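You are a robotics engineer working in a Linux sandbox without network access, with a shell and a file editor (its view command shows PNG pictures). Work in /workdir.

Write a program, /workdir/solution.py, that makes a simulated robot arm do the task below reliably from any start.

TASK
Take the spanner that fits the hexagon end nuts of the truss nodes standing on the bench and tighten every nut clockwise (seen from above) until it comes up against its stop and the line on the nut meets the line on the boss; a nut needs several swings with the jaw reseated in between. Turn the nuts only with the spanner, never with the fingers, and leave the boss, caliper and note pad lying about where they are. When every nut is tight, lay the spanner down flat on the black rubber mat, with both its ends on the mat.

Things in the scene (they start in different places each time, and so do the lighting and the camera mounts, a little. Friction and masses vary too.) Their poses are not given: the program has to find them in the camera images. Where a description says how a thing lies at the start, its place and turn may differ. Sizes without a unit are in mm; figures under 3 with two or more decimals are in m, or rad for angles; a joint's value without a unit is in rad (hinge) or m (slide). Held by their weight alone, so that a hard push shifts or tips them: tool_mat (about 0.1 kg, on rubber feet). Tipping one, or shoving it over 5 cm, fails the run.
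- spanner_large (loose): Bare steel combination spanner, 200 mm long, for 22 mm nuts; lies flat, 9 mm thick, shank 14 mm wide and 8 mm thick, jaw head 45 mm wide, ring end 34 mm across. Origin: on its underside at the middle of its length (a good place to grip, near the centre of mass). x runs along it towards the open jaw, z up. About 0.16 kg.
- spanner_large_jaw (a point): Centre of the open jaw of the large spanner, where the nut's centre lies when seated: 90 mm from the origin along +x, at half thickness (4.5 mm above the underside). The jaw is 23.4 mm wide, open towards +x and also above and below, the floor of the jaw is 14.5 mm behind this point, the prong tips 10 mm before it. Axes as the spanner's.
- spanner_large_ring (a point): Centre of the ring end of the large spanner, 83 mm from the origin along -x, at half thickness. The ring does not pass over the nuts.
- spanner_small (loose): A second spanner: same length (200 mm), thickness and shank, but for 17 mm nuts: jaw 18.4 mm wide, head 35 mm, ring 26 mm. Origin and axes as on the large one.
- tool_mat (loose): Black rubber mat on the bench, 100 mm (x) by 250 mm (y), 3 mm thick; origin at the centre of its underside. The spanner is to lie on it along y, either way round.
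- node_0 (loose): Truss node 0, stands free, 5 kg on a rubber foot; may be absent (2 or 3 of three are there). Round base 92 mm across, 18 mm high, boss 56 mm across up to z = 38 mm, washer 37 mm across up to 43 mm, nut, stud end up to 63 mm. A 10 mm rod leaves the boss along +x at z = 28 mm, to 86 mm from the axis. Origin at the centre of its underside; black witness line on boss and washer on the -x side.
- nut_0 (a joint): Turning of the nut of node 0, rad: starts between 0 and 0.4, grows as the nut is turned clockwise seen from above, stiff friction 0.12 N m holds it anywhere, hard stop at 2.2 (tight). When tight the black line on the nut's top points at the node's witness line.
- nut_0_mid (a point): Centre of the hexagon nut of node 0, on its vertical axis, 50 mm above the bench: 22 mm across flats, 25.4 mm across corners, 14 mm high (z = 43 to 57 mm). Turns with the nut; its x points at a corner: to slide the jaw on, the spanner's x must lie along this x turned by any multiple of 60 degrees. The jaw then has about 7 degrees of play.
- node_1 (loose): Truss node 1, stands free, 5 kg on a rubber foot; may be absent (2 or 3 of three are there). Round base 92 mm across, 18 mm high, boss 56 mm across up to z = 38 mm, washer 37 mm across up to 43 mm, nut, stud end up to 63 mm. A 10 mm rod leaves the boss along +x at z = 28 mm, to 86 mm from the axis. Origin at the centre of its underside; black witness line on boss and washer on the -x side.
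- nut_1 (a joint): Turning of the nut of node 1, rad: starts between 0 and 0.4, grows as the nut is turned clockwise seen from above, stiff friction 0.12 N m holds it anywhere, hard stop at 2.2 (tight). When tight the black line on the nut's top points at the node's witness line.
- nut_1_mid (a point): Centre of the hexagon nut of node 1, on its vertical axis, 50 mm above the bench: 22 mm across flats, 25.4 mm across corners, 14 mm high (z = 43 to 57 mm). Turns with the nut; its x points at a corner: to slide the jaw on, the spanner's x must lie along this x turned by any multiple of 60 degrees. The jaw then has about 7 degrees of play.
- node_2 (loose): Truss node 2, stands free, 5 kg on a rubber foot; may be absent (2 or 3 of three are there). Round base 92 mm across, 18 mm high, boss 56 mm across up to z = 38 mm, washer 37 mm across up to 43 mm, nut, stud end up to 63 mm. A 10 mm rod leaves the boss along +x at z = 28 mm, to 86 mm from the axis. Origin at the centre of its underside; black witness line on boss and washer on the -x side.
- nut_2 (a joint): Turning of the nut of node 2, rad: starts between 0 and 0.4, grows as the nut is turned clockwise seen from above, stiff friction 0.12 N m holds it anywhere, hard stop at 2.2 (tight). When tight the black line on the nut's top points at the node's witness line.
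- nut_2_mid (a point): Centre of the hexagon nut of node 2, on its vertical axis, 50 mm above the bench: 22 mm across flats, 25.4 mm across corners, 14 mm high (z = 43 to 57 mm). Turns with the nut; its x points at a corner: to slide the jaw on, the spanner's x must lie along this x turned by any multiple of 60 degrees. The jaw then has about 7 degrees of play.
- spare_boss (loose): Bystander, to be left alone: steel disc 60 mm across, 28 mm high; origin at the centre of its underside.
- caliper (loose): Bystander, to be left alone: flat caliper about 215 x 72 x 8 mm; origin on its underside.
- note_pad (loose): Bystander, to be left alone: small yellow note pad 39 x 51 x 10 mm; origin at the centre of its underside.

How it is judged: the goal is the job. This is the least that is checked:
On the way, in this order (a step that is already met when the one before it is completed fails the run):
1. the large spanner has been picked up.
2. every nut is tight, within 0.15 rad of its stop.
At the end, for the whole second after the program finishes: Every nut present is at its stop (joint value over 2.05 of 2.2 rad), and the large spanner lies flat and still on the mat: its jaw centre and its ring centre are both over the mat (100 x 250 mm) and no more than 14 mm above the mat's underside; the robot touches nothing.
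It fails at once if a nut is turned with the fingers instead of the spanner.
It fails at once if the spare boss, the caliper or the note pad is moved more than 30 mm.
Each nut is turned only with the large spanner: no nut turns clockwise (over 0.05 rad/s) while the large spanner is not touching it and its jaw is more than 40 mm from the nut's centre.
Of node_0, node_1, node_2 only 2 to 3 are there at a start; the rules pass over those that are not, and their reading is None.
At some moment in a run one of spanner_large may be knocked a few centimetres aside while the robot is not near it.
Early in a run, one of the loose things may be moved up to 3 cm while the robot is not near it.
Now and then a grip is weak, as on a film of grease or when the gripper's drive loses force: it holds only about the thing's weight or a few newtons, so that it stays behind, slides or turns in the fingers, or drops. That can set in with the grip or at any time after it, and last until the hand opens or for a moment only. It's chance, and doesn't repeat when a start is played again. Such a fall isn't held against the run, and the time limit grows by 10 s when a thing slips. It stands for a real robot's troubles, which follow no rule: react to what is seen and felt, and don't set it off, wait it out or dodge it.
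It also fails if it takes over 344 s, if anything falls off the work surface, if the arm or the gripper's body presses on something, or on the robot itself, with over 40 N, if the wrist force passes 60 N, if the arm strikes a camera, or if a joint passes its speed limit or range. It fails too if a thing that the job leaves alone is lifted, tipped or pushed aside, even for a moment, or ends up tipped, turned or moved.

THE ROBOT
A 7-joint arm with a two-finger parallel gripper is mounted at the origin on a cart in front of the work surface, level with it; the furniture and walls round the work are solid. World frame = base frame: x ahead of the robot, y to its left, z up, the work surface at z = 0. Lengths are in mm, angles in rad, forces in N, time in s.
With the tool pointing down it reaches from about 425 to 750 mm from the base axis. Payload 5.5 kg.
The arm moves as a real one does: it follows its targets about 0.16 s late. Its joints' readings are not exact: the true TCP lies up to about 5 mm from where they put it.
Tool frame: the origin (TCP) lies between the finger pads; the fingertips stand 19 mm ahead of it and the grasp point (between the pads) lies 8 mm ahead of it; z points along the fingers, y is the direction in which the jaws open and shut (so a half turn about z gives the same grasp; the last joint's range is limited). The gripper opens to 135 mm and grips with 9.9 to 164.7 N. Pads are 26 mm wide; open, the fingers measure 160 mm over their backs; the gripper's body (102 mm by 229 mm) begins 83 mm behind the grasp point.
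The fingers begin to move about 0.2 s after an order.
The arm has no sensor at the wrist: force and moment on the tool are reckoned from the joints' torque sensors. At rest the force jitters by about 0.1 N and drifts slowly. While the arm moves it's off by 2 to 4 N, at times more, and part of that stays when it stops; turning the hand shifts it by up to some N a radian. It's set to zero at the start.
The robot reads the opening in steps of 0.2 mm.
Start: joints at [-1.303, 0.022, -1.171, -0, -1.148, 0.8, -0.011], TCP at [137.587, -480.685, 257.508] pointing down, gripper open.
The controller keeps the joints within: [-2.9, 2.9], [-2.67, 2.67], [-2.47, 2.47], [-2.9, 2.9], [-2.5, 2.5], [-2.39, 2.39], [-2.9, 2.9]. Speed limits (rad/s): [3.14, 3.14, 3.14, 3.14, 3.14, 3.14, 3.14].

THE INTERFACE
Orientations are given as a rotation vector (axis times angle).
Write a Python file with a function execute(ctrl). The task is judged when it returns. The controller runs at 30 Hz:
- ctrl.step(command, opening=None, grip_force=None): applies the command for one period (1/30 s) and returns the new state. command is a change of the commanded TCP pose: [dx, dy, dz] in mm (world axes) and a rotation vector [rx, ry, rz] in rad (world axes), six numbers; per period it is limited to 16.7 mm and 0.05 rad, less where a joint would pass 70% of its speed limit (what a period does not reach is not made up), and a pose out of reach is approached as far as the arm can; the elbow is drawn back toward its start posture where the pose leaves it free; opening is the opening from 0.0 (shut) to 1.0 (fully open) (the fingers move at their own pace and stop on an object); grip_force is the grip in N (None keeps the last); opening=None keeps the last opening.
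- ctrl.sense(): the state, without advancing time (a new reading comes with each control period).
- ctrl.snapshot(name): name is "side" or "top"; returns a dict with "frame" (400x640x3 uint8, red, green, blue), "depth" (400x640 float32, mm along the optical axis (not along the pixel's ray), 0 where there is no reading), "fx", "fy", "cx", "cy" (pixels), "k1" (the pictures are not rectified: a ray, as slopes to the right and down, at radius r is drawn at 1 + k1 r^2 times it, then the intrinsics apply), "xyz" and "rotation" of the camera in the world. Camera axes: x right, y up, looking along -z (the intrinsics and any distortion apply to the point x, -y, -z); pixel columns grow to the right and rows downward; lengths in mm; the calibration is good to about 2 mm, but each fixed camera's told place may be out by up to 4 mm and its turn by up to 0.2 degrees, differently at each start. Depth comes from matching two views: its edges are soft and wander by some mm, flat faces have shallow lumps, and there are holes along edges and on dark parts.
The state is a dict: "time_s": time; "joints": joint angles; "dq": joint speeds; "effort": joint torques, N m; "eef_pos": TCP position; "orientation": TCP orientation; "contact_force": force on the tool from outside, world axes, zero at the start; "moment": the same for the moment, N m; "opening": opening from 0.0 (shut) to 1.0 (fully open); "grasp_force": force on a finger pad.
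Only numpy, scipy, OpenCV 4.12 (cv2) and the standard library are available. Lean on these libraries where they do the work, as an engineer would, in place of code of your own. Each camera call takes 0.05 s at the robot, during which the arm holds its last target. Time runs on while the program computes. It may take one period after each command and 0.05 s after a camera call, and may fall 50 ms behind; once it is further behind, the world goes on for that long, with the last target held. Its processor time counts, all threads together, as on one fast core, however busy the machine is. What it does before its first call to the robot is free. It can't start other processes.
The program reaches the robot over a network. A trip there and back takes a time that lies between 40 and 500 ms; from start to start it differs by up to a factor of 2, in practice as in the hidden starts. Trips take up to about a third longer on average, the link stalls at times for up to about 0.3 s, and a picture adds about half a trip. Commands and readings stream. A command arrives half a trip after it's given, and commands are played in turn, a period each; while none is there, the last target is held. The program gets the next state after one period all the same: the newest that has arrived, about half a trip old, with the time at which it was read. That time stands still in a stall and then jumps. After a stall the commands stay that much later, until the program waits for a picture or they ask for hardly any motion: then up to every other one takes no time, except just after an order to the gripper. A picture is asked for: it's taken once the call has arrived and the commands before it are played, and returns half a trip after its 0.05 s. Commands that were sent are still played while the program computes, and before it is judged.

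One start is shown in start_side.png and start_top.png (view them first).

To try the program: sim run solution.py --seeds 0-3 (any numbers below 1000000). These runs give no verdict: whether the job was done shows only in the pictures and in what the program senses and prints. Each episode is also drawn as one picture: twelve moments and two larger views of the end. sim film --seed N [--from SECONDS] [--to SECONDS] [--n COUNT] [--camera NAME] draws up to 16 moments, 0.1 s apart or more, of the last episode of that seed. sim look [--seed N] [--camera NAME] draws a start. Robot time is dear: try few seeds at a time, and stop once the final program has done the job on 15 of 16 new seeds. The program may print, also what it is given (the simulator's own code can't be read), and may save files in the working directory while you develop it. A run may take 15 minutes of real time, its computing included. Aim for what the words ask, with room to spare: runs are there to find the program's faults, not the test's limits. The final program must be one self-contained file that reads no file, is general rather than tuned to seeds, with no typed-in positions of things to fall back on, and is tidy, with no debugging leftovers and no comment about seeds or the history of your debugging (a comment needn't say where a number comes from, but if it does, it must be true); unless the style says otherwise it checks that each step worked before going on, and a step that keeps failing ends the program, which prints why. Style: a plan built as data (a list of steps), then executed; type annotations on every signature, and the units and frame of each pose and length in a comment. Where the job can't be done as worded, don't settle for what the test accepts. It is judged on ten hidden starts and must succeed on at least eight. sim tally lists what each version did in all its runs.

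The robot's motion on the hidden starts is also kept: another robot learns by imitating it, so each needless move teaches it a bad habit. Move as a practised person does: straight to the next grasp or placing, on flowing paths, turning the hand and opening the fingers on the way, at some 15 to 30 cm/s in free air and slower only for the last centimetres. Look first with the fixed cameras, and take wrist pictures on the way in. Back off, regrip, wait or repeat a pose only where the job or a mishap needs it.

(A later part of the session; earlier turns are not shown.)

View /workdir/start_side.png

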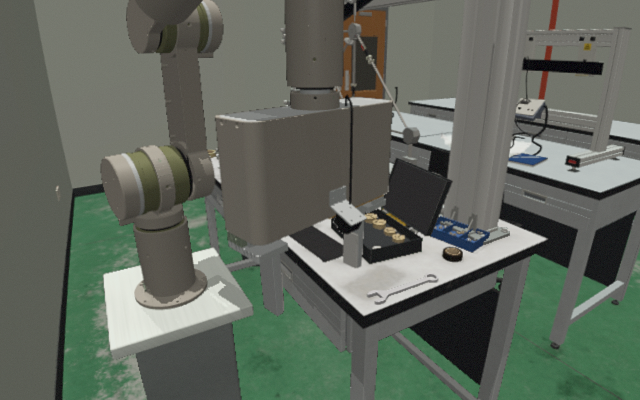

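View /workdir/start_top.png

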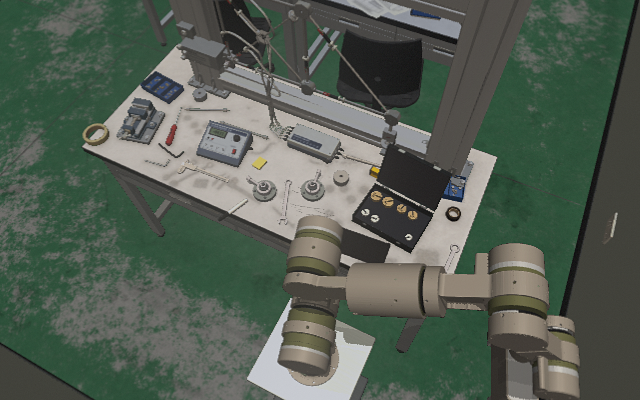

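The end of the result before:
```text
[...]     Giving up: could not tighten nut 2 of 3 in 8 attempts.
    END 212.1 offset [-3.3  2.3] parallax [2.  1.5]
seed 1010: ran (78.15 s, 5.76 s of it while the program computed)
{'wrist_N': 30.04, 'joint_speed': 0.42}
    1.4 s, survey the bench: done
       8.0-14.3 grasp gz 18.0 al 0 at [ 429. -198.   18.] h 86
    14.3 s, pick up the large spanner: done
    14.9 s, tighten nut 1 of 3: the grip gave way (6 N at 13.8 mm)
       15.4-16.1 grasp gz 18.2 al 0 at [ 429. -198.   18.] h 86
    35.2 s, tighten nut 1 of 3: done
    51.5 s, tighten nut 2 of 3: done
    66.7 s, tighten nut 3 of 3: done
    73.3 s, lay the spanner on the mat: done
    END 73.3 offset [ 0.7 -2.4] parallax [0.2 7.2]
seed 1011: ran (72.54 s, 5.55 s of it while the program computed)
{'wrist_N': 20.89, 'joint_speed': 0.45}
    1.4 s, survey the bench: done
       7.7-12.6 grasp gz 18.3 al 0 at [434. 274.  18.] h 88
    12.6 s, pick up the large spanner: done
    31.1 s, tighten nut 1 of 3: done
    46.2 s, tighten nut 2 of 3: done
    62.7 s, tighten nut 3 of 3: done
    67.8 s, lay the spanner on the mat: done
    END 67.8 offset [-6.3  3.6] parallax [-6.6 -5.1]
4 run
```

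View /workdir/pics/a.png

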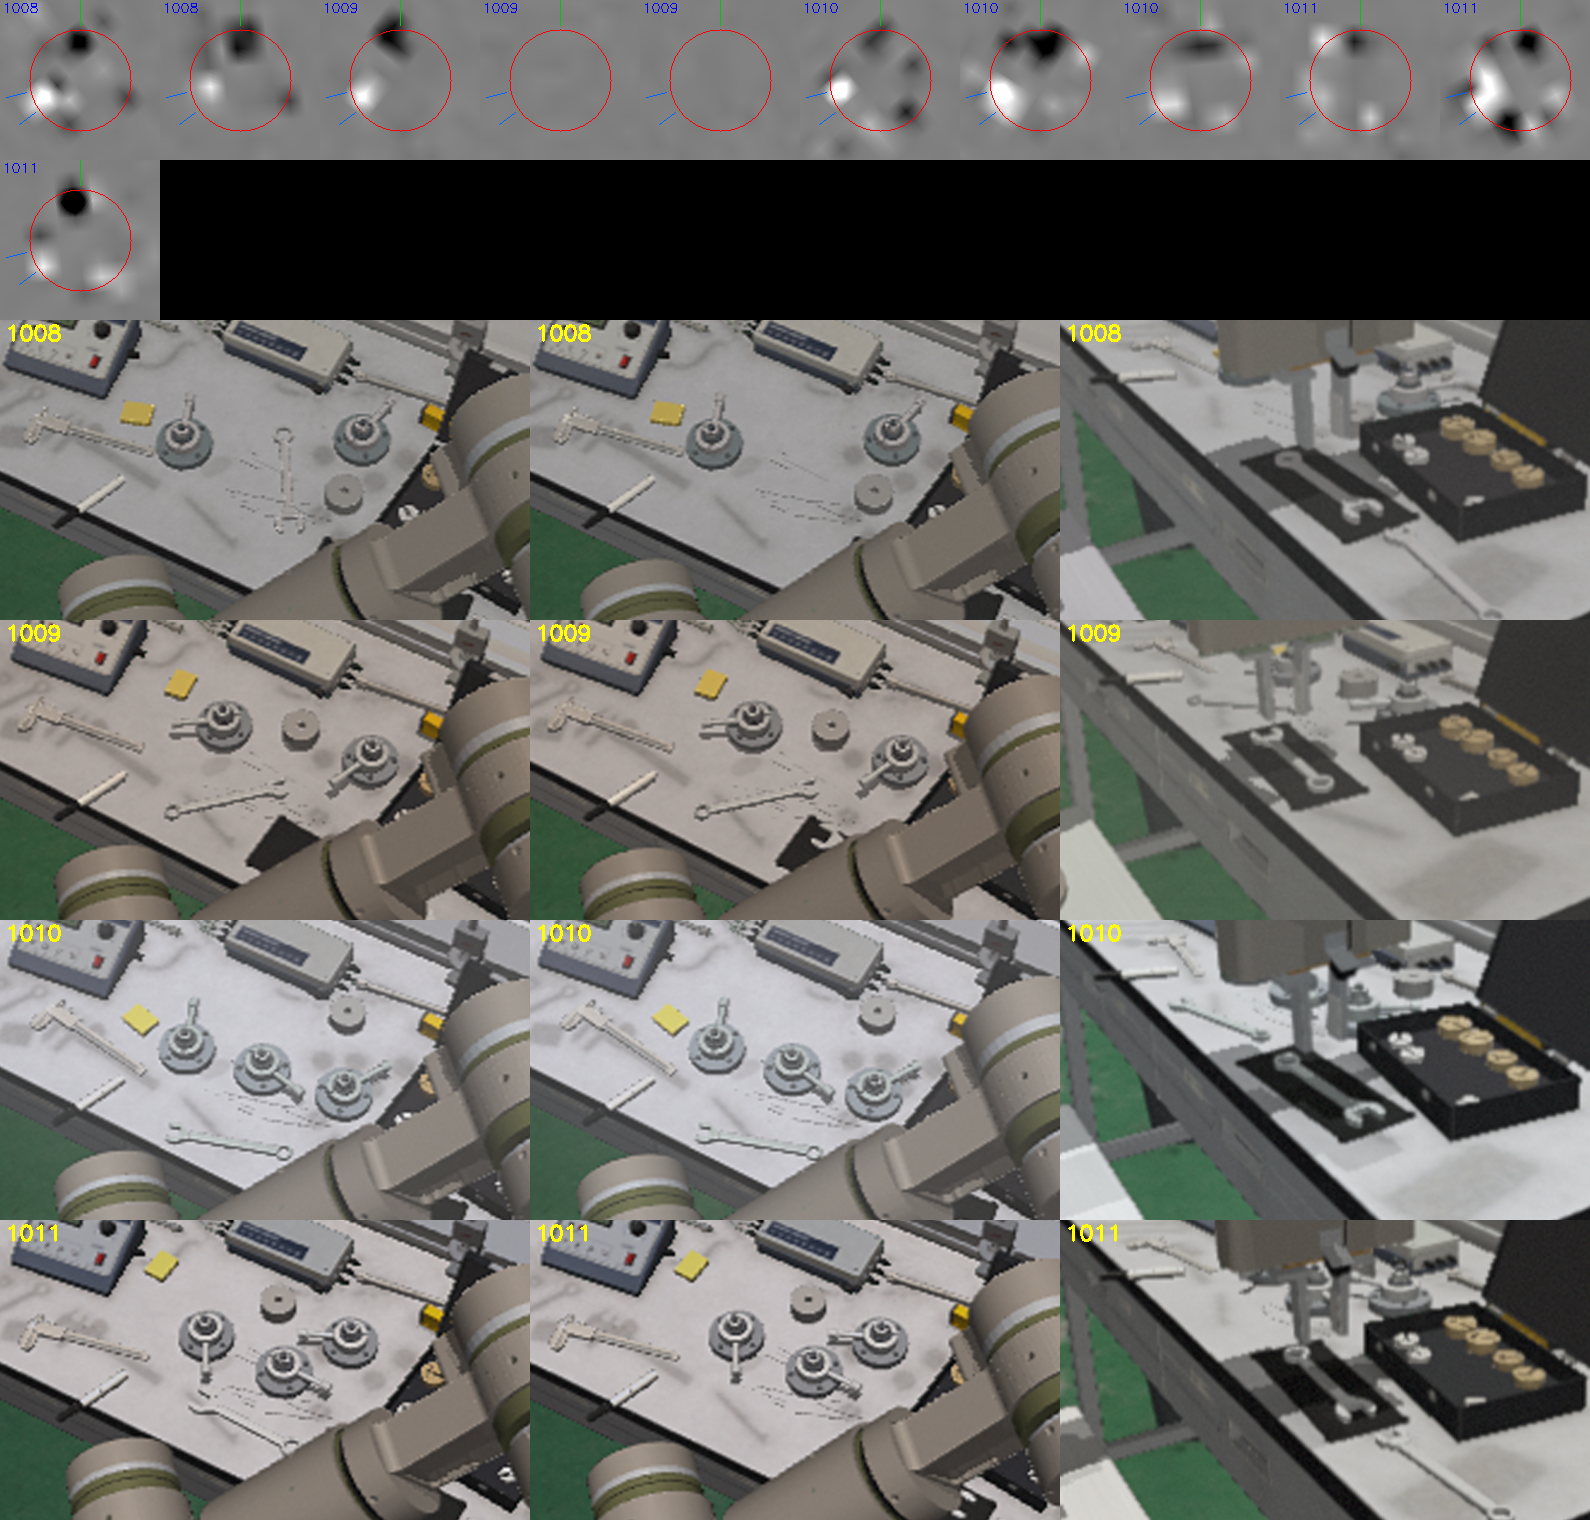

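```bash
cd /workdir; export OMP_NUM_THREADS=1; grep -n "def fit" -A32 parts/b_vision.py; cat > t46.py <<'E'
from t18 import *
def one(f):
    try: views=load(f)
    except Exception: return []
    details = [view.detail(100) for view in views]; towers=[]
    for view in views:
        smooth = cv2.GaussianBlur(np.clip(view.low, -20, 90), (0, 0), 2)
        peaks = (smooth == cv2.dilate(smooth, np.ones((11, 11)))) & (smooth > 30) & (smooth < 75)
        towers += [(standing_out(view, xy), xy) for xy in view.points[peaks & on_bench(view.points[..., :2]), :2]]
    out=[];acc=[]
    for t, xy in sorted((tower for tower in towers if tower[0] > 5), key=lambda tower: -tower[0]):
        if any(np.linalg.norm(xy - a) < 60 for a in acc): continue
        bodies = [slide(view, detail, NODE_BODY, Pose(xy, 0.0), (26, 26)) for view, detail in zip(views, details)]
        allr=[standing_out(view, body.xy) for view, body in zip(views, bodies)]
        rises = [r for r in allr if np.isfinite(r)]
        ok=bool(rises and min(rises) > 5 and np.mean(rises) > 15 and sum(body.score for body in bodies) > 0.42
                and (len(rises) == 1 or np.linalg.norm(bodies[TOP].xy - bodies[SIDE].xy) < 28))
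        full=[0,0]
        if ok:
            acc.append(bodies[0].xy); h=find_rod(views,bodies); full=[slide(v,d,NODE,replace(b,heading=h),(3,3)).score for v,d,b in zip(views,details,bodies)]
        out.append((f,ok,bodies[0].xy.round(),np.round(allr),np.round([b.score for b in bodies],2),np.round(full,2),round(float(np.linalg.norm(bodies[0].xy-bodies[1].xy))),round(t)))
    return out
if __name__=='__main__':
    F=sorted(glob.glob('looks/s???.pkl')+glob.glob('d3/*.pkl')+glob.glob('logs/s1???.pkl'))
    R=sum(Pool(4).map(one,F),[]); pickle.dump(R,open('nodes.pkl','wb'))
    A=[r for r in R if r[1]]; print(len(F),len(A))
    for r in sorted(A,key=lambda r:r[4].sum())[:22]: print(*r)
    print()
    for r in sorted(A,key=lambda r:np.nanmean(r[3]))[:12]: print(*r)
    print()
    for r in sorted([r for r in R if not r[1]],key=lambda r:-r[4].sum())[:22]: print(*r)
E
python3 t46.py
```

```text
238:def fit(view: View, detail: Array, shape: tuple[Prism, ...], pose: Pose, reach: tuple[float, float],
239-        step: float, count: int) -> Pose:
240-    """As `slide`, but also trying `count` headings, `step` rad apart, to either side."""
241-    tries = [slide(view, detail, shape, replace(pose, heading=pose.heading + k * step), reach)
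242-             for k in range(-count, count + 1)]
243-    scores = np.array([t.score for t in tries])
244-    best = int(np.argmax(scores))
245-    return replace(tries[best], heading=tries[best].heading + step * summit(scores[best - 1:best + 2]))
246-
247-
248-def standing_out(view: View, xy: Array) -> float:
249-    """How far (mm) a slim tower of a node's height at a place (mm, world) rises above what is beside it."""
250-    ray = xy - view.eye[:2]
251-    aside = 36 * turned(ray / np.linalg.norm(ray), np.pi / 2)
252-    probes = np.array([(*xy, 35), (*xy, 50), (*(xy + aside), 52), (*(xy - aside), 52)])
253-    boss, nut, *beside = view.probe(view.low, probes)
254-    return float(np.minimum(boss, nut) - np.nanmax([0, *beside]) - 3 * np.maximum(nut - 60, 0))
255-
256-
257-def find_nodes(views: tuple[View, ...]) -> list[tuple[Pose, ...]]:
258-    """The truss nodes, a pose per camera, headed along their rods: slim towers in depth that look like a node."""
259-    details = [view.detail(100) for view in views]
260-    towers = []
261-    for view in views:
262-        smooth = cv2.GaussianBlur(np.clip(view.low, -20, 90), (0, 0), 2)
263-        peaks = (smooth == cv2.dilate(smooth, np.ones((11, 11)))) & (smooth > 30) & (smooth < 75)
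264-        towers += [(standing_out(view, xy), xy) for xy in view.points[peaks & on_bench(view.points[..., :2]), :2]]
265-    nodes: list[tuple[Pose, ...]] = []
266-    for _, xy in sorted((tower for tower in towers if tower[0] > 5), key=lambda tower: -tower[0]):
267-        if any(np.linalg.norm(xy - node[TOP].xy) < 60 for node in nodes):
268-            continue
269-        bodies = [slide(view, detail, NODE_BODY, Pose(xy, 0.0), (26, 26)) for view, detail in zip(views, details)]
270-        rises = [rise for view, body in zip(views, bodies) if np.isfinite(rise := standing_out(view, body.xy))]
123 309
looks/s335.pkl True [620. 191.] [34. 37.] [0.25 0.29] [0.3  0.34] 9 37
looks/s335.pkl True [450. 243.] [32. 34.] [0.35 0.23] [0.35 0.28] 6 34
d3/s11.pkl True [590. 195.] [17. 21.] [0.37 0.26] [0.49 0.31] 18 22
looks/s335.pkl True [502. 472.] [37. 37.] [0.35 0.31] [0.49 0.4 ] 10 37
logs/s1002.pkl True [690. 203.] [18. 16.] [0.45 0.26] [0.56 0.31] 12 29
looks/s311.pkl True [615. 184.] [29. 21.] [0.44 0.31] [0.53 0.33] 13 23
looks/s316.pkl True [627. 344.] [29. 22.] [0.43 0.35] [0.45 0.35] 3 29
looks/s324.pkl True [632. 277.] [39. 18.] [0.43 0.35] [0.53 0.39] 6 33
d3/s02.pkl True [606. 177.] [29. 40.] [0.34 0.47] [0.42 0.53] 8 37
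logs/s1009.pkl True [635. 156.] [43. 35.] [0.54 0.27] [0.61 0.33] 4 35
looks/s433.pkl True [620. 168.] [28. 17.] [0.55 0.26] [0.57 0.29] 10 28
looks/s310.pkl True [554. 156.] [32. 34.] [0.51 0.31] [0.52 0.31] 7 33
looks/s409.pkl True [556. 172.] [31. 28.] [0.46 0.37] [0.48 0.38] 8 37
looks/s428.pkl True [550. 165.] [47. 38.] [0.3  0.56] [0.4 0.6] 6 47
looks/s336.pkl True [581. 170.] [28. 39.] [0.61 0.27] [0.68 0.33] 7 37
looks/s436.pkl True [533. 487.] [27. 29.] [0.66 0.22] [0.75 0.23] 5 31
looks/s316.pkl True [594. 192.] [32. 20.] [0.47 0.43] [0.57 0.5 ] 3 23
looks/s301.pkl True [539. 184.] [27. 35.] [0.38 0.52] [0.45 0.61] 9 35
looks/s311.pkl True [508. 518.] [46. 25.] [0.52 0.38] [0.57 0.44] 13 29
looks/s428.pkl True [552. 412.] [26. 36.] [0.46 0.44] [0.5  0.46] 6 34
looks/s425.pkl True [564. 175.] [31. 35.] [0.61 0.3 ] [0.62 0.32] 18 33
looks/s430.pkl True [500. 215.] [26. 27.] [0.47 0.44] [0.52 0.5 ] 22 29

looks/s317.pkl True [475. 433.] [12. 18.] [0.68 0.75] [0.71 0.8 ] 9 20
logs/s1002.pkl True [690. 203.] [18. 16.] [0.45 0.26] [0.56 0.31] 12 29
logs/s1009.pkl True [617. 278.] [24. 13.] [0.62 0.36] [0.61 0.29] 25 22
d3/s11.pkl True [590. 195.] [17. 21.] [0.37 0.26] [0.49 0.31] 18 22
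looks/s304.pkl True [595. 165.] [19. 19.] [0.61 0.35] [0.7  0.42] 10 35
looks/s401.pkl True [621. 153.] [13. 25.] [0.59 0.44] [0.65 0.53] 7 26
looks/s324.pkl True [567. 173.] [20. 19.] [0.55 0.52] [0.57 0.54] 7 24
looks/s332.pkl True [625. 324.] [15. 25.] [0.6  0.54] [0.71 0.6 ] 15 27
looks/s446.pkl True [633. 333.] [20. 20.] [0.55 0.38] [0.6  0.42] 10 23
looks/s329.pkl True [607. 147.] [17. 24.] [0.53 0.43] [0.62 0.49] 10 30
d3/s07.pkl True [595. 169.] [25. 17.] [0.44 0.49] [0.53 0.54] 9 33
looks/s314.pkl True [586. 162.] [24. 19.] [0.71 0.55] [0.71 0.56] 5 27

looks/s415.pkl False [672. 189.] [20.  7.] [0.66 0.47] [0 0] 20 23
looks/s200.pkl False [633. 235.] [12. 11.] [0.69 0.43] [0 0] 18 9
looks/s439.pkl False [609. 317.] [ 29. -23.] [0.7  0.24] [0 0] 29 34
looks/s305.pkl False [677. 216.] [ 12. -13.] [0.68 0.25] [0 0] 28 23
looks/s328.pkl False [670. 206.] [19. -8.] [0.68 0.2 ] [0 0] 38 14
looks/s324.pkl False [689. 169.] [19. 10.] [0.47 0.4 ] [0 0] 21 11
looks/s431.pkl False [554. 144.] [ 25. -12.] [0.53 0.32] [0 0] 33 26
logs/s1007.pkl False [651. 142.] [ 36. -31.] [0.57 0.28] [0 0] 30 32
logs/s1007.pkl False [651. 142.] [ 36. -31.] [0.57 0.28] [0 0] 30 27
looks/s313.pkl False [687. 212.] [ 14. -15.] [0.56 0.28] [0 0] 24 21
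logs/s1000.pkl False [693. 167.] [21. -5.] [0.54 0.25] [0 0] 19 15
looks/s436.pkl False [688. 230.] [ 20. -10.] [0.59 0.19] [0 0] 38 22
looks/s314.pkl False [539.  51.] [ nan -36.] [0.38 0.39] [0 0] 53 9
looks/s100.pkl False [ 509. -133.] [27. -4.] [0.47 0.29] [0 0] 5 27
d3/s09.pkl False [564. 358.] [25. -7.] [0.52 0.23] [0 0] 28 27
looks/s333.pkl False [674. 213.] [ 19. -10.] [0.5  0.22] [0 0] 32 14
looks/s309.pkl False [715.  87.] [ 14. -69.] [0.45 0.22] [0 0] 22 41
looks/s322.pkl False [ 511. -132.] [ 17. -13.] [0.52 0.15] [0 0] 23 10
looks/s300.pkl False [ 509. -128.] [ nan -22.] [0.37 0.29] [0 0] 27 8
looks/s303.pkl False [593. 317.] [16.  1.] [0.57 0.09] [0 0] 6 19
looks/s420.pkl False [525. 316.] [ 22. -10.] [0.47 0.18] [0 0] 46 20
d3/s05.pkl False [702.  88.] [ 16. -61.] [0.48 0.15] [0 0] 17 38
```

```bash
cd /workdir; export OMP_NUM_THREADS=1; cat > t47.py <<'E'
from t18 import *
BOSS=(Prism((circle(30),),0,28,0),Prism((circle(6),),27,28,1))
BOSS1=BOSS[:1]
R=pickle.load(open('nodes.pkl','rb'))
def one(f):
    views=load(f); details = [view.detail(100) for view in views]; out=[]
    for r in R:
        if r[0]!=f or (not r[1] and r[4].sum()<0.6): continue
        xy=r[2]
        n=[slide(v,d,NODE_BODY,Pose(xy,0.),(26,26)) for v,d in zip(views,details)]
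        b=[slide(v,d,BOSS1,Pose(xy,0.),(40,40)) for v,d in zip(views,details)]
        v=views[0]; ang=np.linspace(0,2*np.pi,36,endpoint=False)
        ring=lambda rad,z,c:np.insert(c+rad*unit(ang).T,2,z,-1)
        log=np.log(v.shot['frame'].astype(np.float32)+15); blue=log[...,2]-log[...,0]
        bl=np.nanmedian(v.probe(blue,ring(39,18,n[0].xy)))-np.median(blue[v.bench])
        dk=np.nanpercentile(v.probe(v.grey,ring(39,18,n[0].xy)),60)/v.white
        ims=[]
        for v,p in zip(views,n):
            c=v.pixels(np.array([[*p.xy,25.]]))[0]; ims.append(cv2.resize(cv2.getRectSubPix(v.shot['frame'][...,::-1].copy(),(50,44),tuple(map(float,c))),None,fx=3,fy=3,interpolation=cv2.INTER_CUBIC))
        im=np.vstack(ims); cv2.putText(im,os.path.basename(f)[:-4]+(' A' if r[1] else ' r'),(2,14),0,.5,(0,0,255),1)
        out.append((f,r[1],xy,r[3],np.round([p.score for p in n],2),np.round([p.score for p in b],2),round(float(bl),3),round(float(dk),2),im))
    return out
if __name__=='__main__':
    Q=sum(Pool(4).map(one,sorted({r[0] for r in R})),[]); pickle.dump(Q,open('nodes2.pkl','wb'))
    A=sorted([q for q in Q if q[1]],key=lambda q:q[4].sum()-q[5].sum())
    for q in A[:14]: print(*q[:-1])
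    print('least blue'); 
    for q in sorted(A,key=lambda q:q[6])[:8]: print(*q[:-1])
    print('least dark')
    for q in sorted(A,key=lambda q:-q[7])[:8]: print(*q[:-1])
    print(); B=sorted([q for q in Q if not q[1]],key=lambda q:-q[4].sum())
    for q in B[:20]: print(*q[:-1])
    cv2.imwrite('pics/b.png',np.vstack([np.hstack([q[-1] for q in L]) for L in (A[:10],sorted(A,key=lambda q:np.nanmean(q[3]))[:10],B[:10],B[10:20])]))
E
python3 t47.py 2>&1 | grep -v -i warn
```

View /workdir/pics/b.png

```text
logs/s1009.pkl True [617. 278.] [24. 13.] [0.62 0.36] [0.73 0.6 ] -0.004 0.98
looks/s335.pkl True [450. 243.] [32. 34.] [0.35 0.22] [0.15 0.13] 0.027 0.75
looks/s335.pkl True [620. 191.] [34. 37.] [0.25 0.29] [0.16 0.09] 0.026 0.76
d3/s11.pkl True [590. 195.] [17. 21.] [0.38 0.26] [0.17 0.17] 0.072 0.77
looks/s433.pkl True [620. 168.] [28. 17.] [0.57 0.26] [0.33 0.17] 0.054 0.79
looks/s335.pkl True [502. 472.] [37. 37.] [0.35 0.31] [0.13 0.19] 0.016 0.77
logs/s1009.pkl True [635. 156.] [43. 35.] [0.53 0.27] [0.19 0.21] 0.039 0.77
looks/s425.pkl True [564. 175.] [31. 35.] [0.6 0.3] [0.29 0.19] 0.024 0.84
looks/s409.pkl True [556. 172.] [31. 28.] [0.47 0.37] [0.24 0.16] 0.07 0.75
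logs/s1002.pkl True [690. 203.] [18. 16.] [0.45 0.26] [0.11 0.15] 0.076 0.79
looks/s311.pkl True [615. 184.] [29. 21.] [0.44 0.31] [0.11 0.17] 0.012 0.79
looks/s324.pkl True [632. 277.] [39. 18.] [0.43 0.35] [0.22 0.07] 0.047 0.79
looks/s428.pkl True [552. 412.] [26. 36.] [0.46 0.43] [0.3 0.1] 0.034 0.81
looks/s310.pkl True [554. 156.] [32. 34.] [0.51 0.31] [0.18 0.15] 0.058 0.76
least blue
logs/s1009.pkl True [617. 278.] [24. 13.] [0.62 0.36] [0.73 0.6 ] -0.004 0.98
looks/s311.pkl True [615. 184.] [29. 21.] [0.44 0.31] [0.11 0.17] 0.012 0.79
looks/s311.pkl True [563. 385.] [27. 34.] [0.53 0.6 ] [0.12 0.12] 0.012 0.81
looks/s311.pkl True [508. 518.] [46. 25.] [0.52 0.39] [0.14 0.15] 0.014 0.8
looks/s201.pkl True [534. 187.] [31. 39.] [0.66 0.6 ] [0.21 0.1 ] 0.014 0.8
looks/s317.pkl True [475. 433.] [12. 18.] [0.67 0.76] [0.26 0.15] 0.015 0.8
looks/s201.pkl True [500. 322.] [39. 34.] [0.64 0.78] [0.19 0.18] 0.015 0.8
looks/s335.pkl True [502. 472.] [37. 37.] [0.35 0.31] [0.13 0.19] 0.016 0.77
least dark
logs/s1009.pkl True [617. 278.] [24. 13.] [0.62 0.36] [0.73 0.6 ] -0.004 0.98
looks/s425.pkl True [564. 175.] [31. 35.] [0.6 0.3] [0.29 0.19] 0.024 0.84
looks/s413.pkl True [460. 266.] [25. 39.] [0.6  0.49] [0.2  0.12] 0.062 0.84
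looks/s100.pkl True [540. 165.] [22. 23.] [0.64 0.56] [0.32 0.1 ] 0.042 0.84
looks/s100.pkl True [555. 289.] [37. 31.] [0.72 0.53] [0.31 0.12] 0.043 0.84
logs/s1001.pkl True [509. 437.] [32. 27.] [0.71 0.69] [0.27 0.2 ] 0.048 0.84
looks/s413.pkl True [579. 306.] [33. 40.] [0.62 0.59] [0.16 0.12] 0.06 0.84
looks/s301.pkl True [539. 184.] [27. 35.] [0.39 0.53] [0.27 0.12] 0.047 0.83

looks/s328.pkl False [670. 206.] [19. -8.] [0.68 0.62] [0.83 0.67] -0.002 0.99
looks/s415.pkl False [672. 189.] [20.  7.] [0.66 0.47] [0.77 0.57] -0.003 0.98
looks/s200.pkl False [633. 235.] [12. 11.] [0.69 0.43] [0.8 0.6] -0.005 0.96
looks/s436.pkl False [688. 230.] [ 20. -10.] [0.59 0.52] [0.68 0.7 ] -0.004 1.0
looks/s439.pkl False [609. 317.] [ 29. -23.] [0.7  0.24] [0.81 0.7 ] 0.004 1.01
looks/s305.pkl False [677. 216.] [ 12. -13.] [0.68 0.25] [0.81 0.7 ] -0.001 0.99
logs/s1007.pkl False [651. 142.] [ 36. -31.] [0.56 0.28] [0.14 0.15] 0.051 0.77
logs/s1007.pkl False [651. 142.] [ 36. -31.] [0.56 0.28] [0.14 0.15] 0.051 0.77
looks/s431.pkl False [554. 144.] [ 25. -12.] [0.52 0.31] [0.65 0.29] -0.007 0.98
looks/s313.pkl False [687. 212.] [ 14. -15.] [0.54 0.28] [0.81 0.66] -0.002 0.99
looks/s324.pkl False [689. 169.] [19. 10.] [0.47 0.35] [0.62 0.46] -0.002 0.99
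logs/s1000.pkl False [693. 167.] [21. -5.] [0.54 0.26] [0.65 0.48] -0.004 0.99
looks/s100.pkl False [ 509. -133.] [27. -4.] [0.47 0.3 ] [0.23 0.12] -0.016 0.85
d3/s09.pkl False [564. 358.] [25. -7.] [0.52 0.23] [0.51 0.76] 0.002 1.0
looks/s309.pkl False [715.  87.] [ 14. -69.] [0.45 0.26] [0.15 0.15] -0.018 0.93
looks/s333.pkl False [674. 213.] [ 19. -10.] [0.5 0.2] [0.65 0.63] -0.003 1.0
looks/s420.pkl False [525. 316.] [ 22. -10.] [0.47 0.23] [0.82 0.3 ] 0.003 1.01
looks/s431.pkl False [700.  89.] [  2. -64.] [0.44 0.24] [0.15 0.16] -0.018 0.93
looks/s322.pkl False [ 511. -132.] [ 17. -13.] [0.51 0.16] [0.31 0.1 ] 0.012 0.76
d3/s05.pkl False [702.  88.] [ 16. -61.] [0.48 0.19] [0.13 0.15] -0.016 0.93
```

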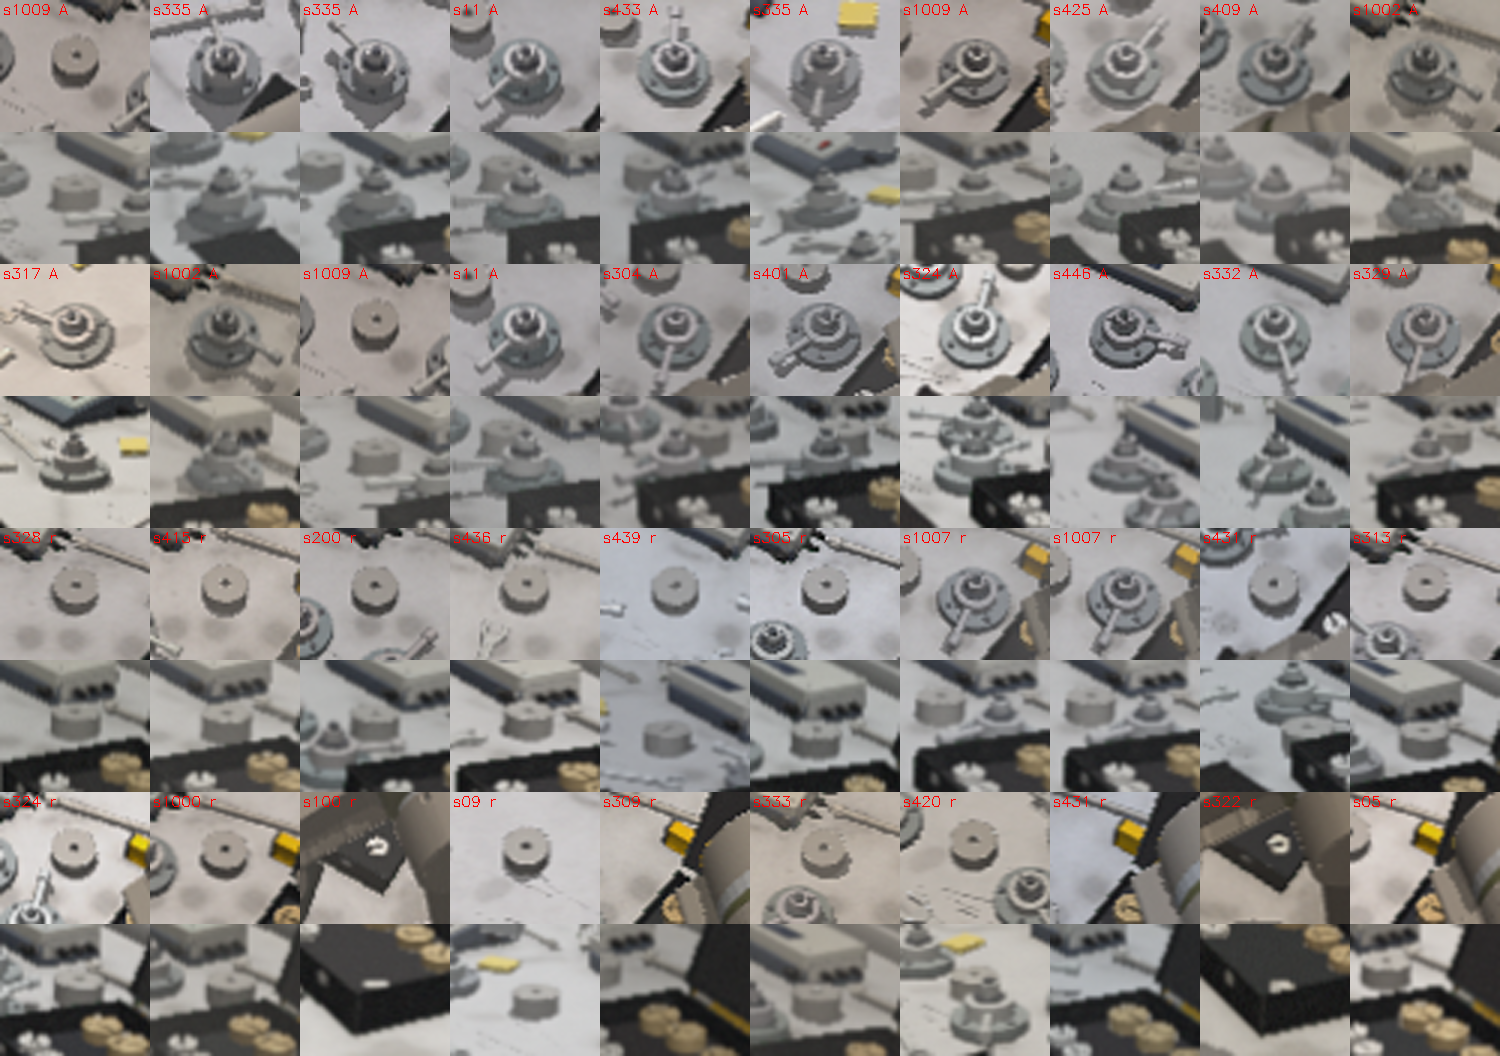

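```bash
cd /workdir; export OMP_NUM_THREADS=1; cat > t48.py <<'E'
from t18 import *
R=pickle.load(open('nodes.pkl','rb'))
BOSS=(Prism((circle(30),),0,28,0),)
def one(f):
    try: views=load(f)
    except Exception: return []
    details = [view.detail(100) for view in views]; C=[]
    for x in range(370,770,60):
        for y in range(-370,640,60):
            p=slide(views[0],details[0],NODE_BODY,Pose(np.array([x,y],float),0.),(32,32))
            if p.score>0.2: C.append(p)
    for r in R:
        if r[0]==f: C.append(slide(views[0],details[0],NODE_BODY,Pose(r[2],0.),(6,6)))
    K=[]
    for p in sorted(C,key=lambda p:-p.score):
        if all(np.linalg.norm(p.xy-k.xy)>45 for k in K): K.append(p)
    out=[]; v=views[0]
    for p in K:
        acc=[np.linalg.norm(p.xy-r[2]) for r in R if r[0]==f and r[1]]
        ring=np.insert(p.xy+39*unit(np.linspace(0,2*np.pi,36,endpoint=False)).T,2,18,-1)
        g=v.probe(v.grey,ring)/v.white; vis=np.isfinite(g)
        fr=((g>0.4)&(g<0.9)).sum()/max(vis.sum(),1)
        b=slide(v,details[0],BOSS,p,(20,20)).score
        c=v.pixels(np.array([[*p.xy,25.]]))[0]; im=cv2.resize(cv2.getRectSubPix(v.shot['frame'][...,::-1].copy(),(44,40),tuple(map(float,c))),None,fx=2.4,fy=2.4,interpolation=cv2.INTER_CUBIC)
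        cv2.putText(im,os.path.basename(f)[1:-4],(2,12),0,.45,(0,0,255),1)
        out.append(dict(f=f,acc=round(min(acc)),xy=p.xy.round(),s=round(p.score,2),b=round(b,2),fr=round(float(fr),2),vis=int(vis.sum()),r=np.round(standing_out(v,p.xy)),im=im))
    return out
if __name__=='__main__':
    F=sorted(glob.glob('looks/s???.pkl')+glob.glob('d3/*.pkl')+glob.glob('logs/s1???.pkl')+['logs/s%d.pkl'%k for k in (3,4,5,6,8,9,10)])
    Q=sum(Pool(4).map(one,F[:-7]),[]); pickle.dump(Q,open('nodes3.pkl','wb'))
    pr=lambda q:print(*[v for k,v in q.items() if k!='im'])
    T=[q for q in Q if q['acc']<10]; N=[q for q in Q if q['acc']>=10]; print(len(T),len(N))
    for k in ('s','fr','vis','r'):
        print('true, lowest',k); [pr(q) for q in sorted(T,key=lambda q:np.nan_to_num(q[k],nan=-99))[:6]]
    N=sorted(N,key=lambda q:-(q['s']-q['b']/2)*q['fr']); print('others'); [pr(q) for q in N[:25]]
    cv2.imwrite('pics/b.png',np.vstack([np.hstack([q['im'] for q in N[i:i+14]]) for i in range(0,56,14)]))
E
python3 t48.py 2>&1 | grep -v -i warn
```

View /workdir/pics/b.png

```text
multiprocessing.pool.RemoteTraceback: 
"""
Traceback (most recent call last):
  File "/workdir/t48.py", line 26, in one
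    out.append(dict(f=f,acc=round(min(acc)),xy=p.xy.round(),s=round(p.score,2),b=round(b,2),fr=round(float(fr),2),vis=int(vis.sum()),r=np.round(standing_out(v,p.xy)),im=im))
                                  ~~~^^^^^
ValueError: min() iterable argument is empty
"""

The above exception was the direct cause of the following exception:

Traceback (most recent call last):
  File "/workdir/t48.py", line 30, in <module>
    Q=sum(Pool(4).map(one,F[:-7]),[]); pickle.dump(Q,open('nodes3.pkl','wb'))
          ~~~~~~~~~~~^^^^^^^^^^^^
ValueError: min() iterable argument is empty
```

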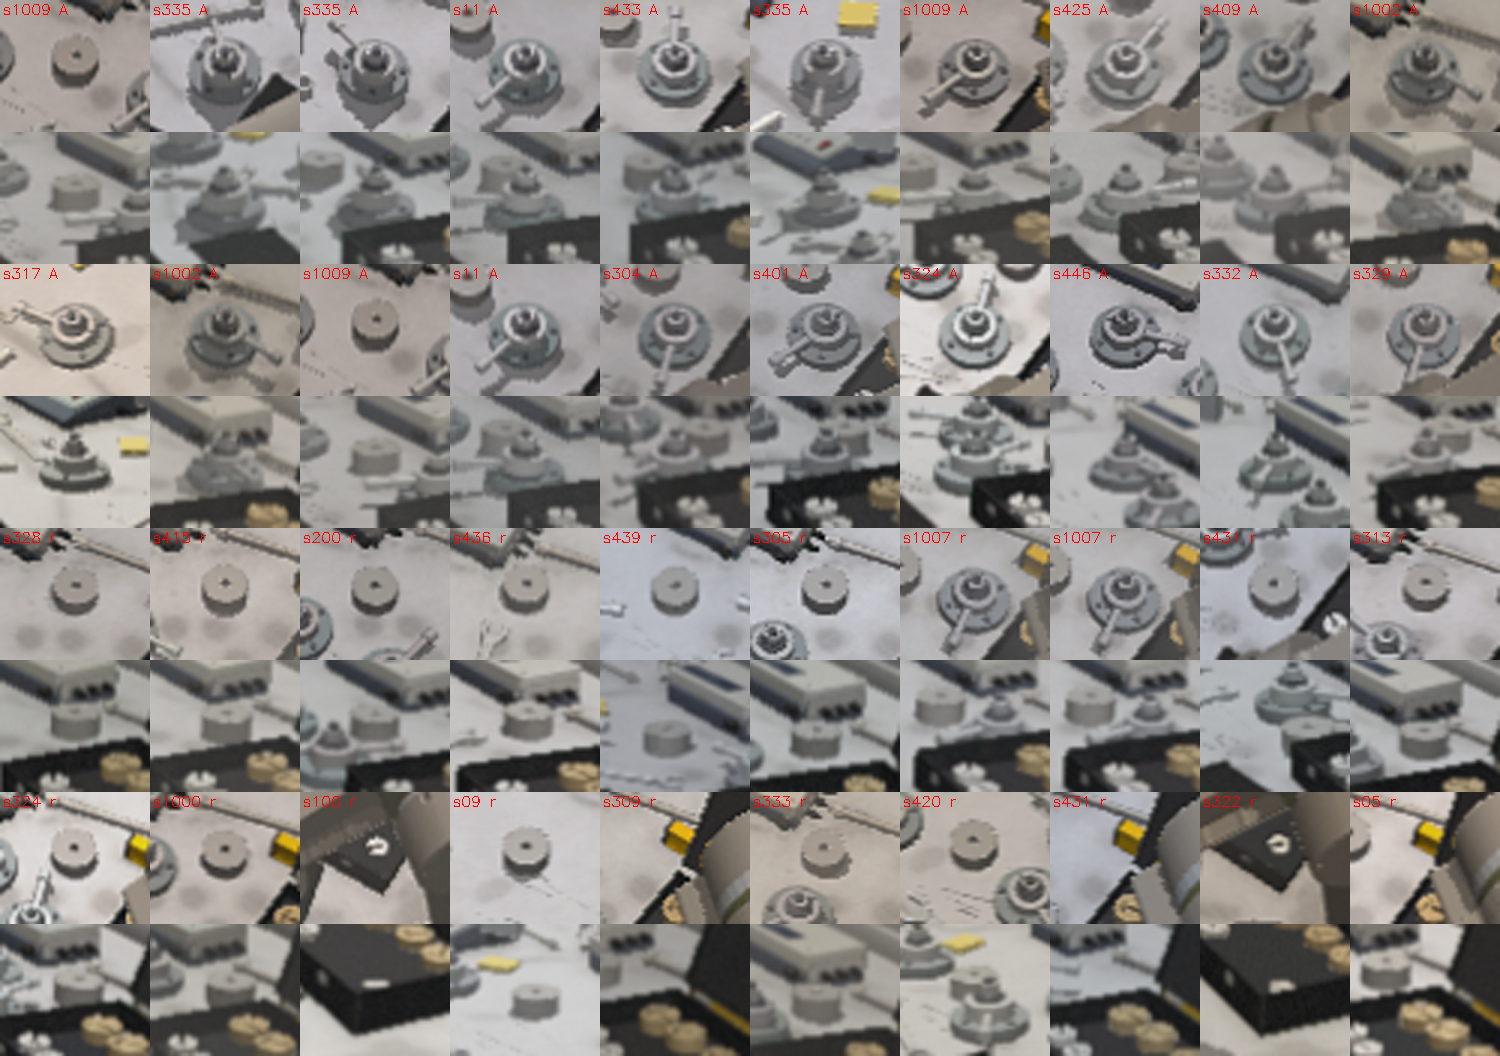

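```bash
cd /workdir; export OMP_NUM_THREADS=1; sed -i "s/+\['logs\/s%d.pkl'%k for k in (3,4,5,6,8,9,10)\]//; s/F\[:-7\]/F/" t48.py; python3 t48.py 2>&1 | grep -v -i warn
```

View /workdir/pics/b.png

```text
309 1294
true, lowest s
looks/s335.pkl 0 [620. 191.] 0.25 0.13 0.75 36 34.0
looks/s428.pkl 0 [550. 165.] 0.3 0.2 0.94 36 47.0
d3/s02.pkl 1 [607. 177.] 0.34 0.18 0.92 36 29.0
looks/s335.pkl 1 [502. 473.] 0.35 0.08 0.94 36 37.0
looks/s335.pkl 0 [450. 243.] 0.35 0.15 0.94 36 31.0
d3/s11.pkl 1 [591. 195.] 0.38 0.17 0.83 36 17.0
true, lowest fr
logs/s1009.pkl 0 [617. 278.] 0.62 0.72 0.31 36 24.0
looks/s301.pkl 0 [484. 414.] 0.42 0.23 0.75 36 13.0
looks/s335.pkl 0 [620. 191.] 0.25 0.13 0.75 36 34.0
looks/s301.pkl 1 [597. 329.] 0.43 0.25 0.78 36 17.0
looks/s301.pkl 1 [539. 184.] 0.39 0.28 0.78 36 27.0
looks/s433.pkl 1 [489. 455.] 0.51 0.27 0.78 36 25.0
true, lowest vis
looks/s308.pkl 0 [488. 176.] 0.59 0.16 0.95 21 41.0
looks/s421.pkl 1 [467. 189.] 0.54 0.21 1.0 21 35.0
looks/s407.pkl 0 [550. 162.] 0.65 0.22 0.91 22 33.0
looks/s310.pkl 1 [555. 156.] 0.51 0.18 0.84 25 32.0
looks/s339.pkl 0 [493. 195.] 0.54 0.18 0.96 25 35.0
looks/s200.pkl 0 [535. 159.] 0.54 0.18 1.0 27 33.0
true, lowest r
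looks/s323.pkl 0 [604. 223.] 0.56 0.28 1.0 36 10.0
looks/s317.pkl 1 [475. 433.] 0.67 0.26 0.94 36 12.0
looks/s301.pkl 0 [484. 414.] 0.42 0.23 0.75 36 13.0
looks/s401.pkl 0 [621. 153.] 0.6 0.17 1.0 36 13.0
looks/s303.pkl 0 [532. 208.] 0.63 0.34 0.94 36 14.0
looks/s332.pkl 0 [625. 324.] 0.61 0.19 0.86 36 15.0
others
logs/s1007.pkl 167 [652. 142.] 0.57 0.14 1.0 36 36.0
looks/s314.pkl 300 [ 508. -127.] 0.56 0.06 0.73 11 22.0
d3/s10.pkl 422 [ 736. -231.] 0.48 0.12 0.75 4 nan
logs/s1001.pkl 395 [ 712. -238.] 0.41 0.19 1.0 4 nan
looks/s307.pkl 419 [ 720. -227.] 0.39 0.19 1.0 3 nan
looks/s100.pkl 300 [ 509. -133.] 0.47 0.06 0.62 13 28.0
looks/s429.pkl 402 [ 513. -120.] 0.53 0.07 0.44 16 19.0
looks/s307.pkl 116 [711. 292.] 0.27 0.04 0.83 36 6.0
looks/s426.pkl 364 [ 513. -129.] 0.47 0.05 0.46 13 18.0
looks/s307.pkl 123 [551. 360.] 0.25 0.05 0.89 36 -3.0
looks/s443.pkl 430 [ 716. -233.] 0.38 0.18 0.67 3 nan
looks/s333.pkl 471 [ 733. -243.] 0.3 0.12 0.8 5 nan
looks/s100.pkl 402 [ 435. -223.] 0.23 0.04 0.88 16 nan
looks/s428.pkl 566 [ 738. -369.] 0.21 0.06 1.0 12 -852.0
d3/s00.pkl 500 [ 512. -130.] 0.41 0.08 0.45 11 nan
logs/s1010.pkl 434 [ 733. -232.] 0.27 0.1 0.75 4 nan
looks/s316.pkl 151 [704.  88.] 0.27 0.1 0.75 24 8.0
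looks/s322.pkl 247 [760. 357.] 0.25 0.17 1.0 36 -3.0
logs/s1001.pkl 224 [759. 352.] 0.25 0.16 0.97 36 -13.0
looks/s411.pkl 128 [664. 195.] 0.6 0.71 0.67 36 21.0
logs/s1002.pkl 124 [744.  92.] 0.28 0.1 0.71 17 35.0
looks/s431.pkl 393 [ 505. -127.] 0.4 0.08 0.45 11 nan
looks/s331.pkl 580 [ 745. -380.] 0.2 0.08 1.0 17 -846.0
looks/s326.pkl 496 [ 345. -123.] 0.28 0.18 0.83 36 -3.0
d3/s06.pkl 199 [760. 363.] 0.25 0.16 0.92 36 -4.0
```

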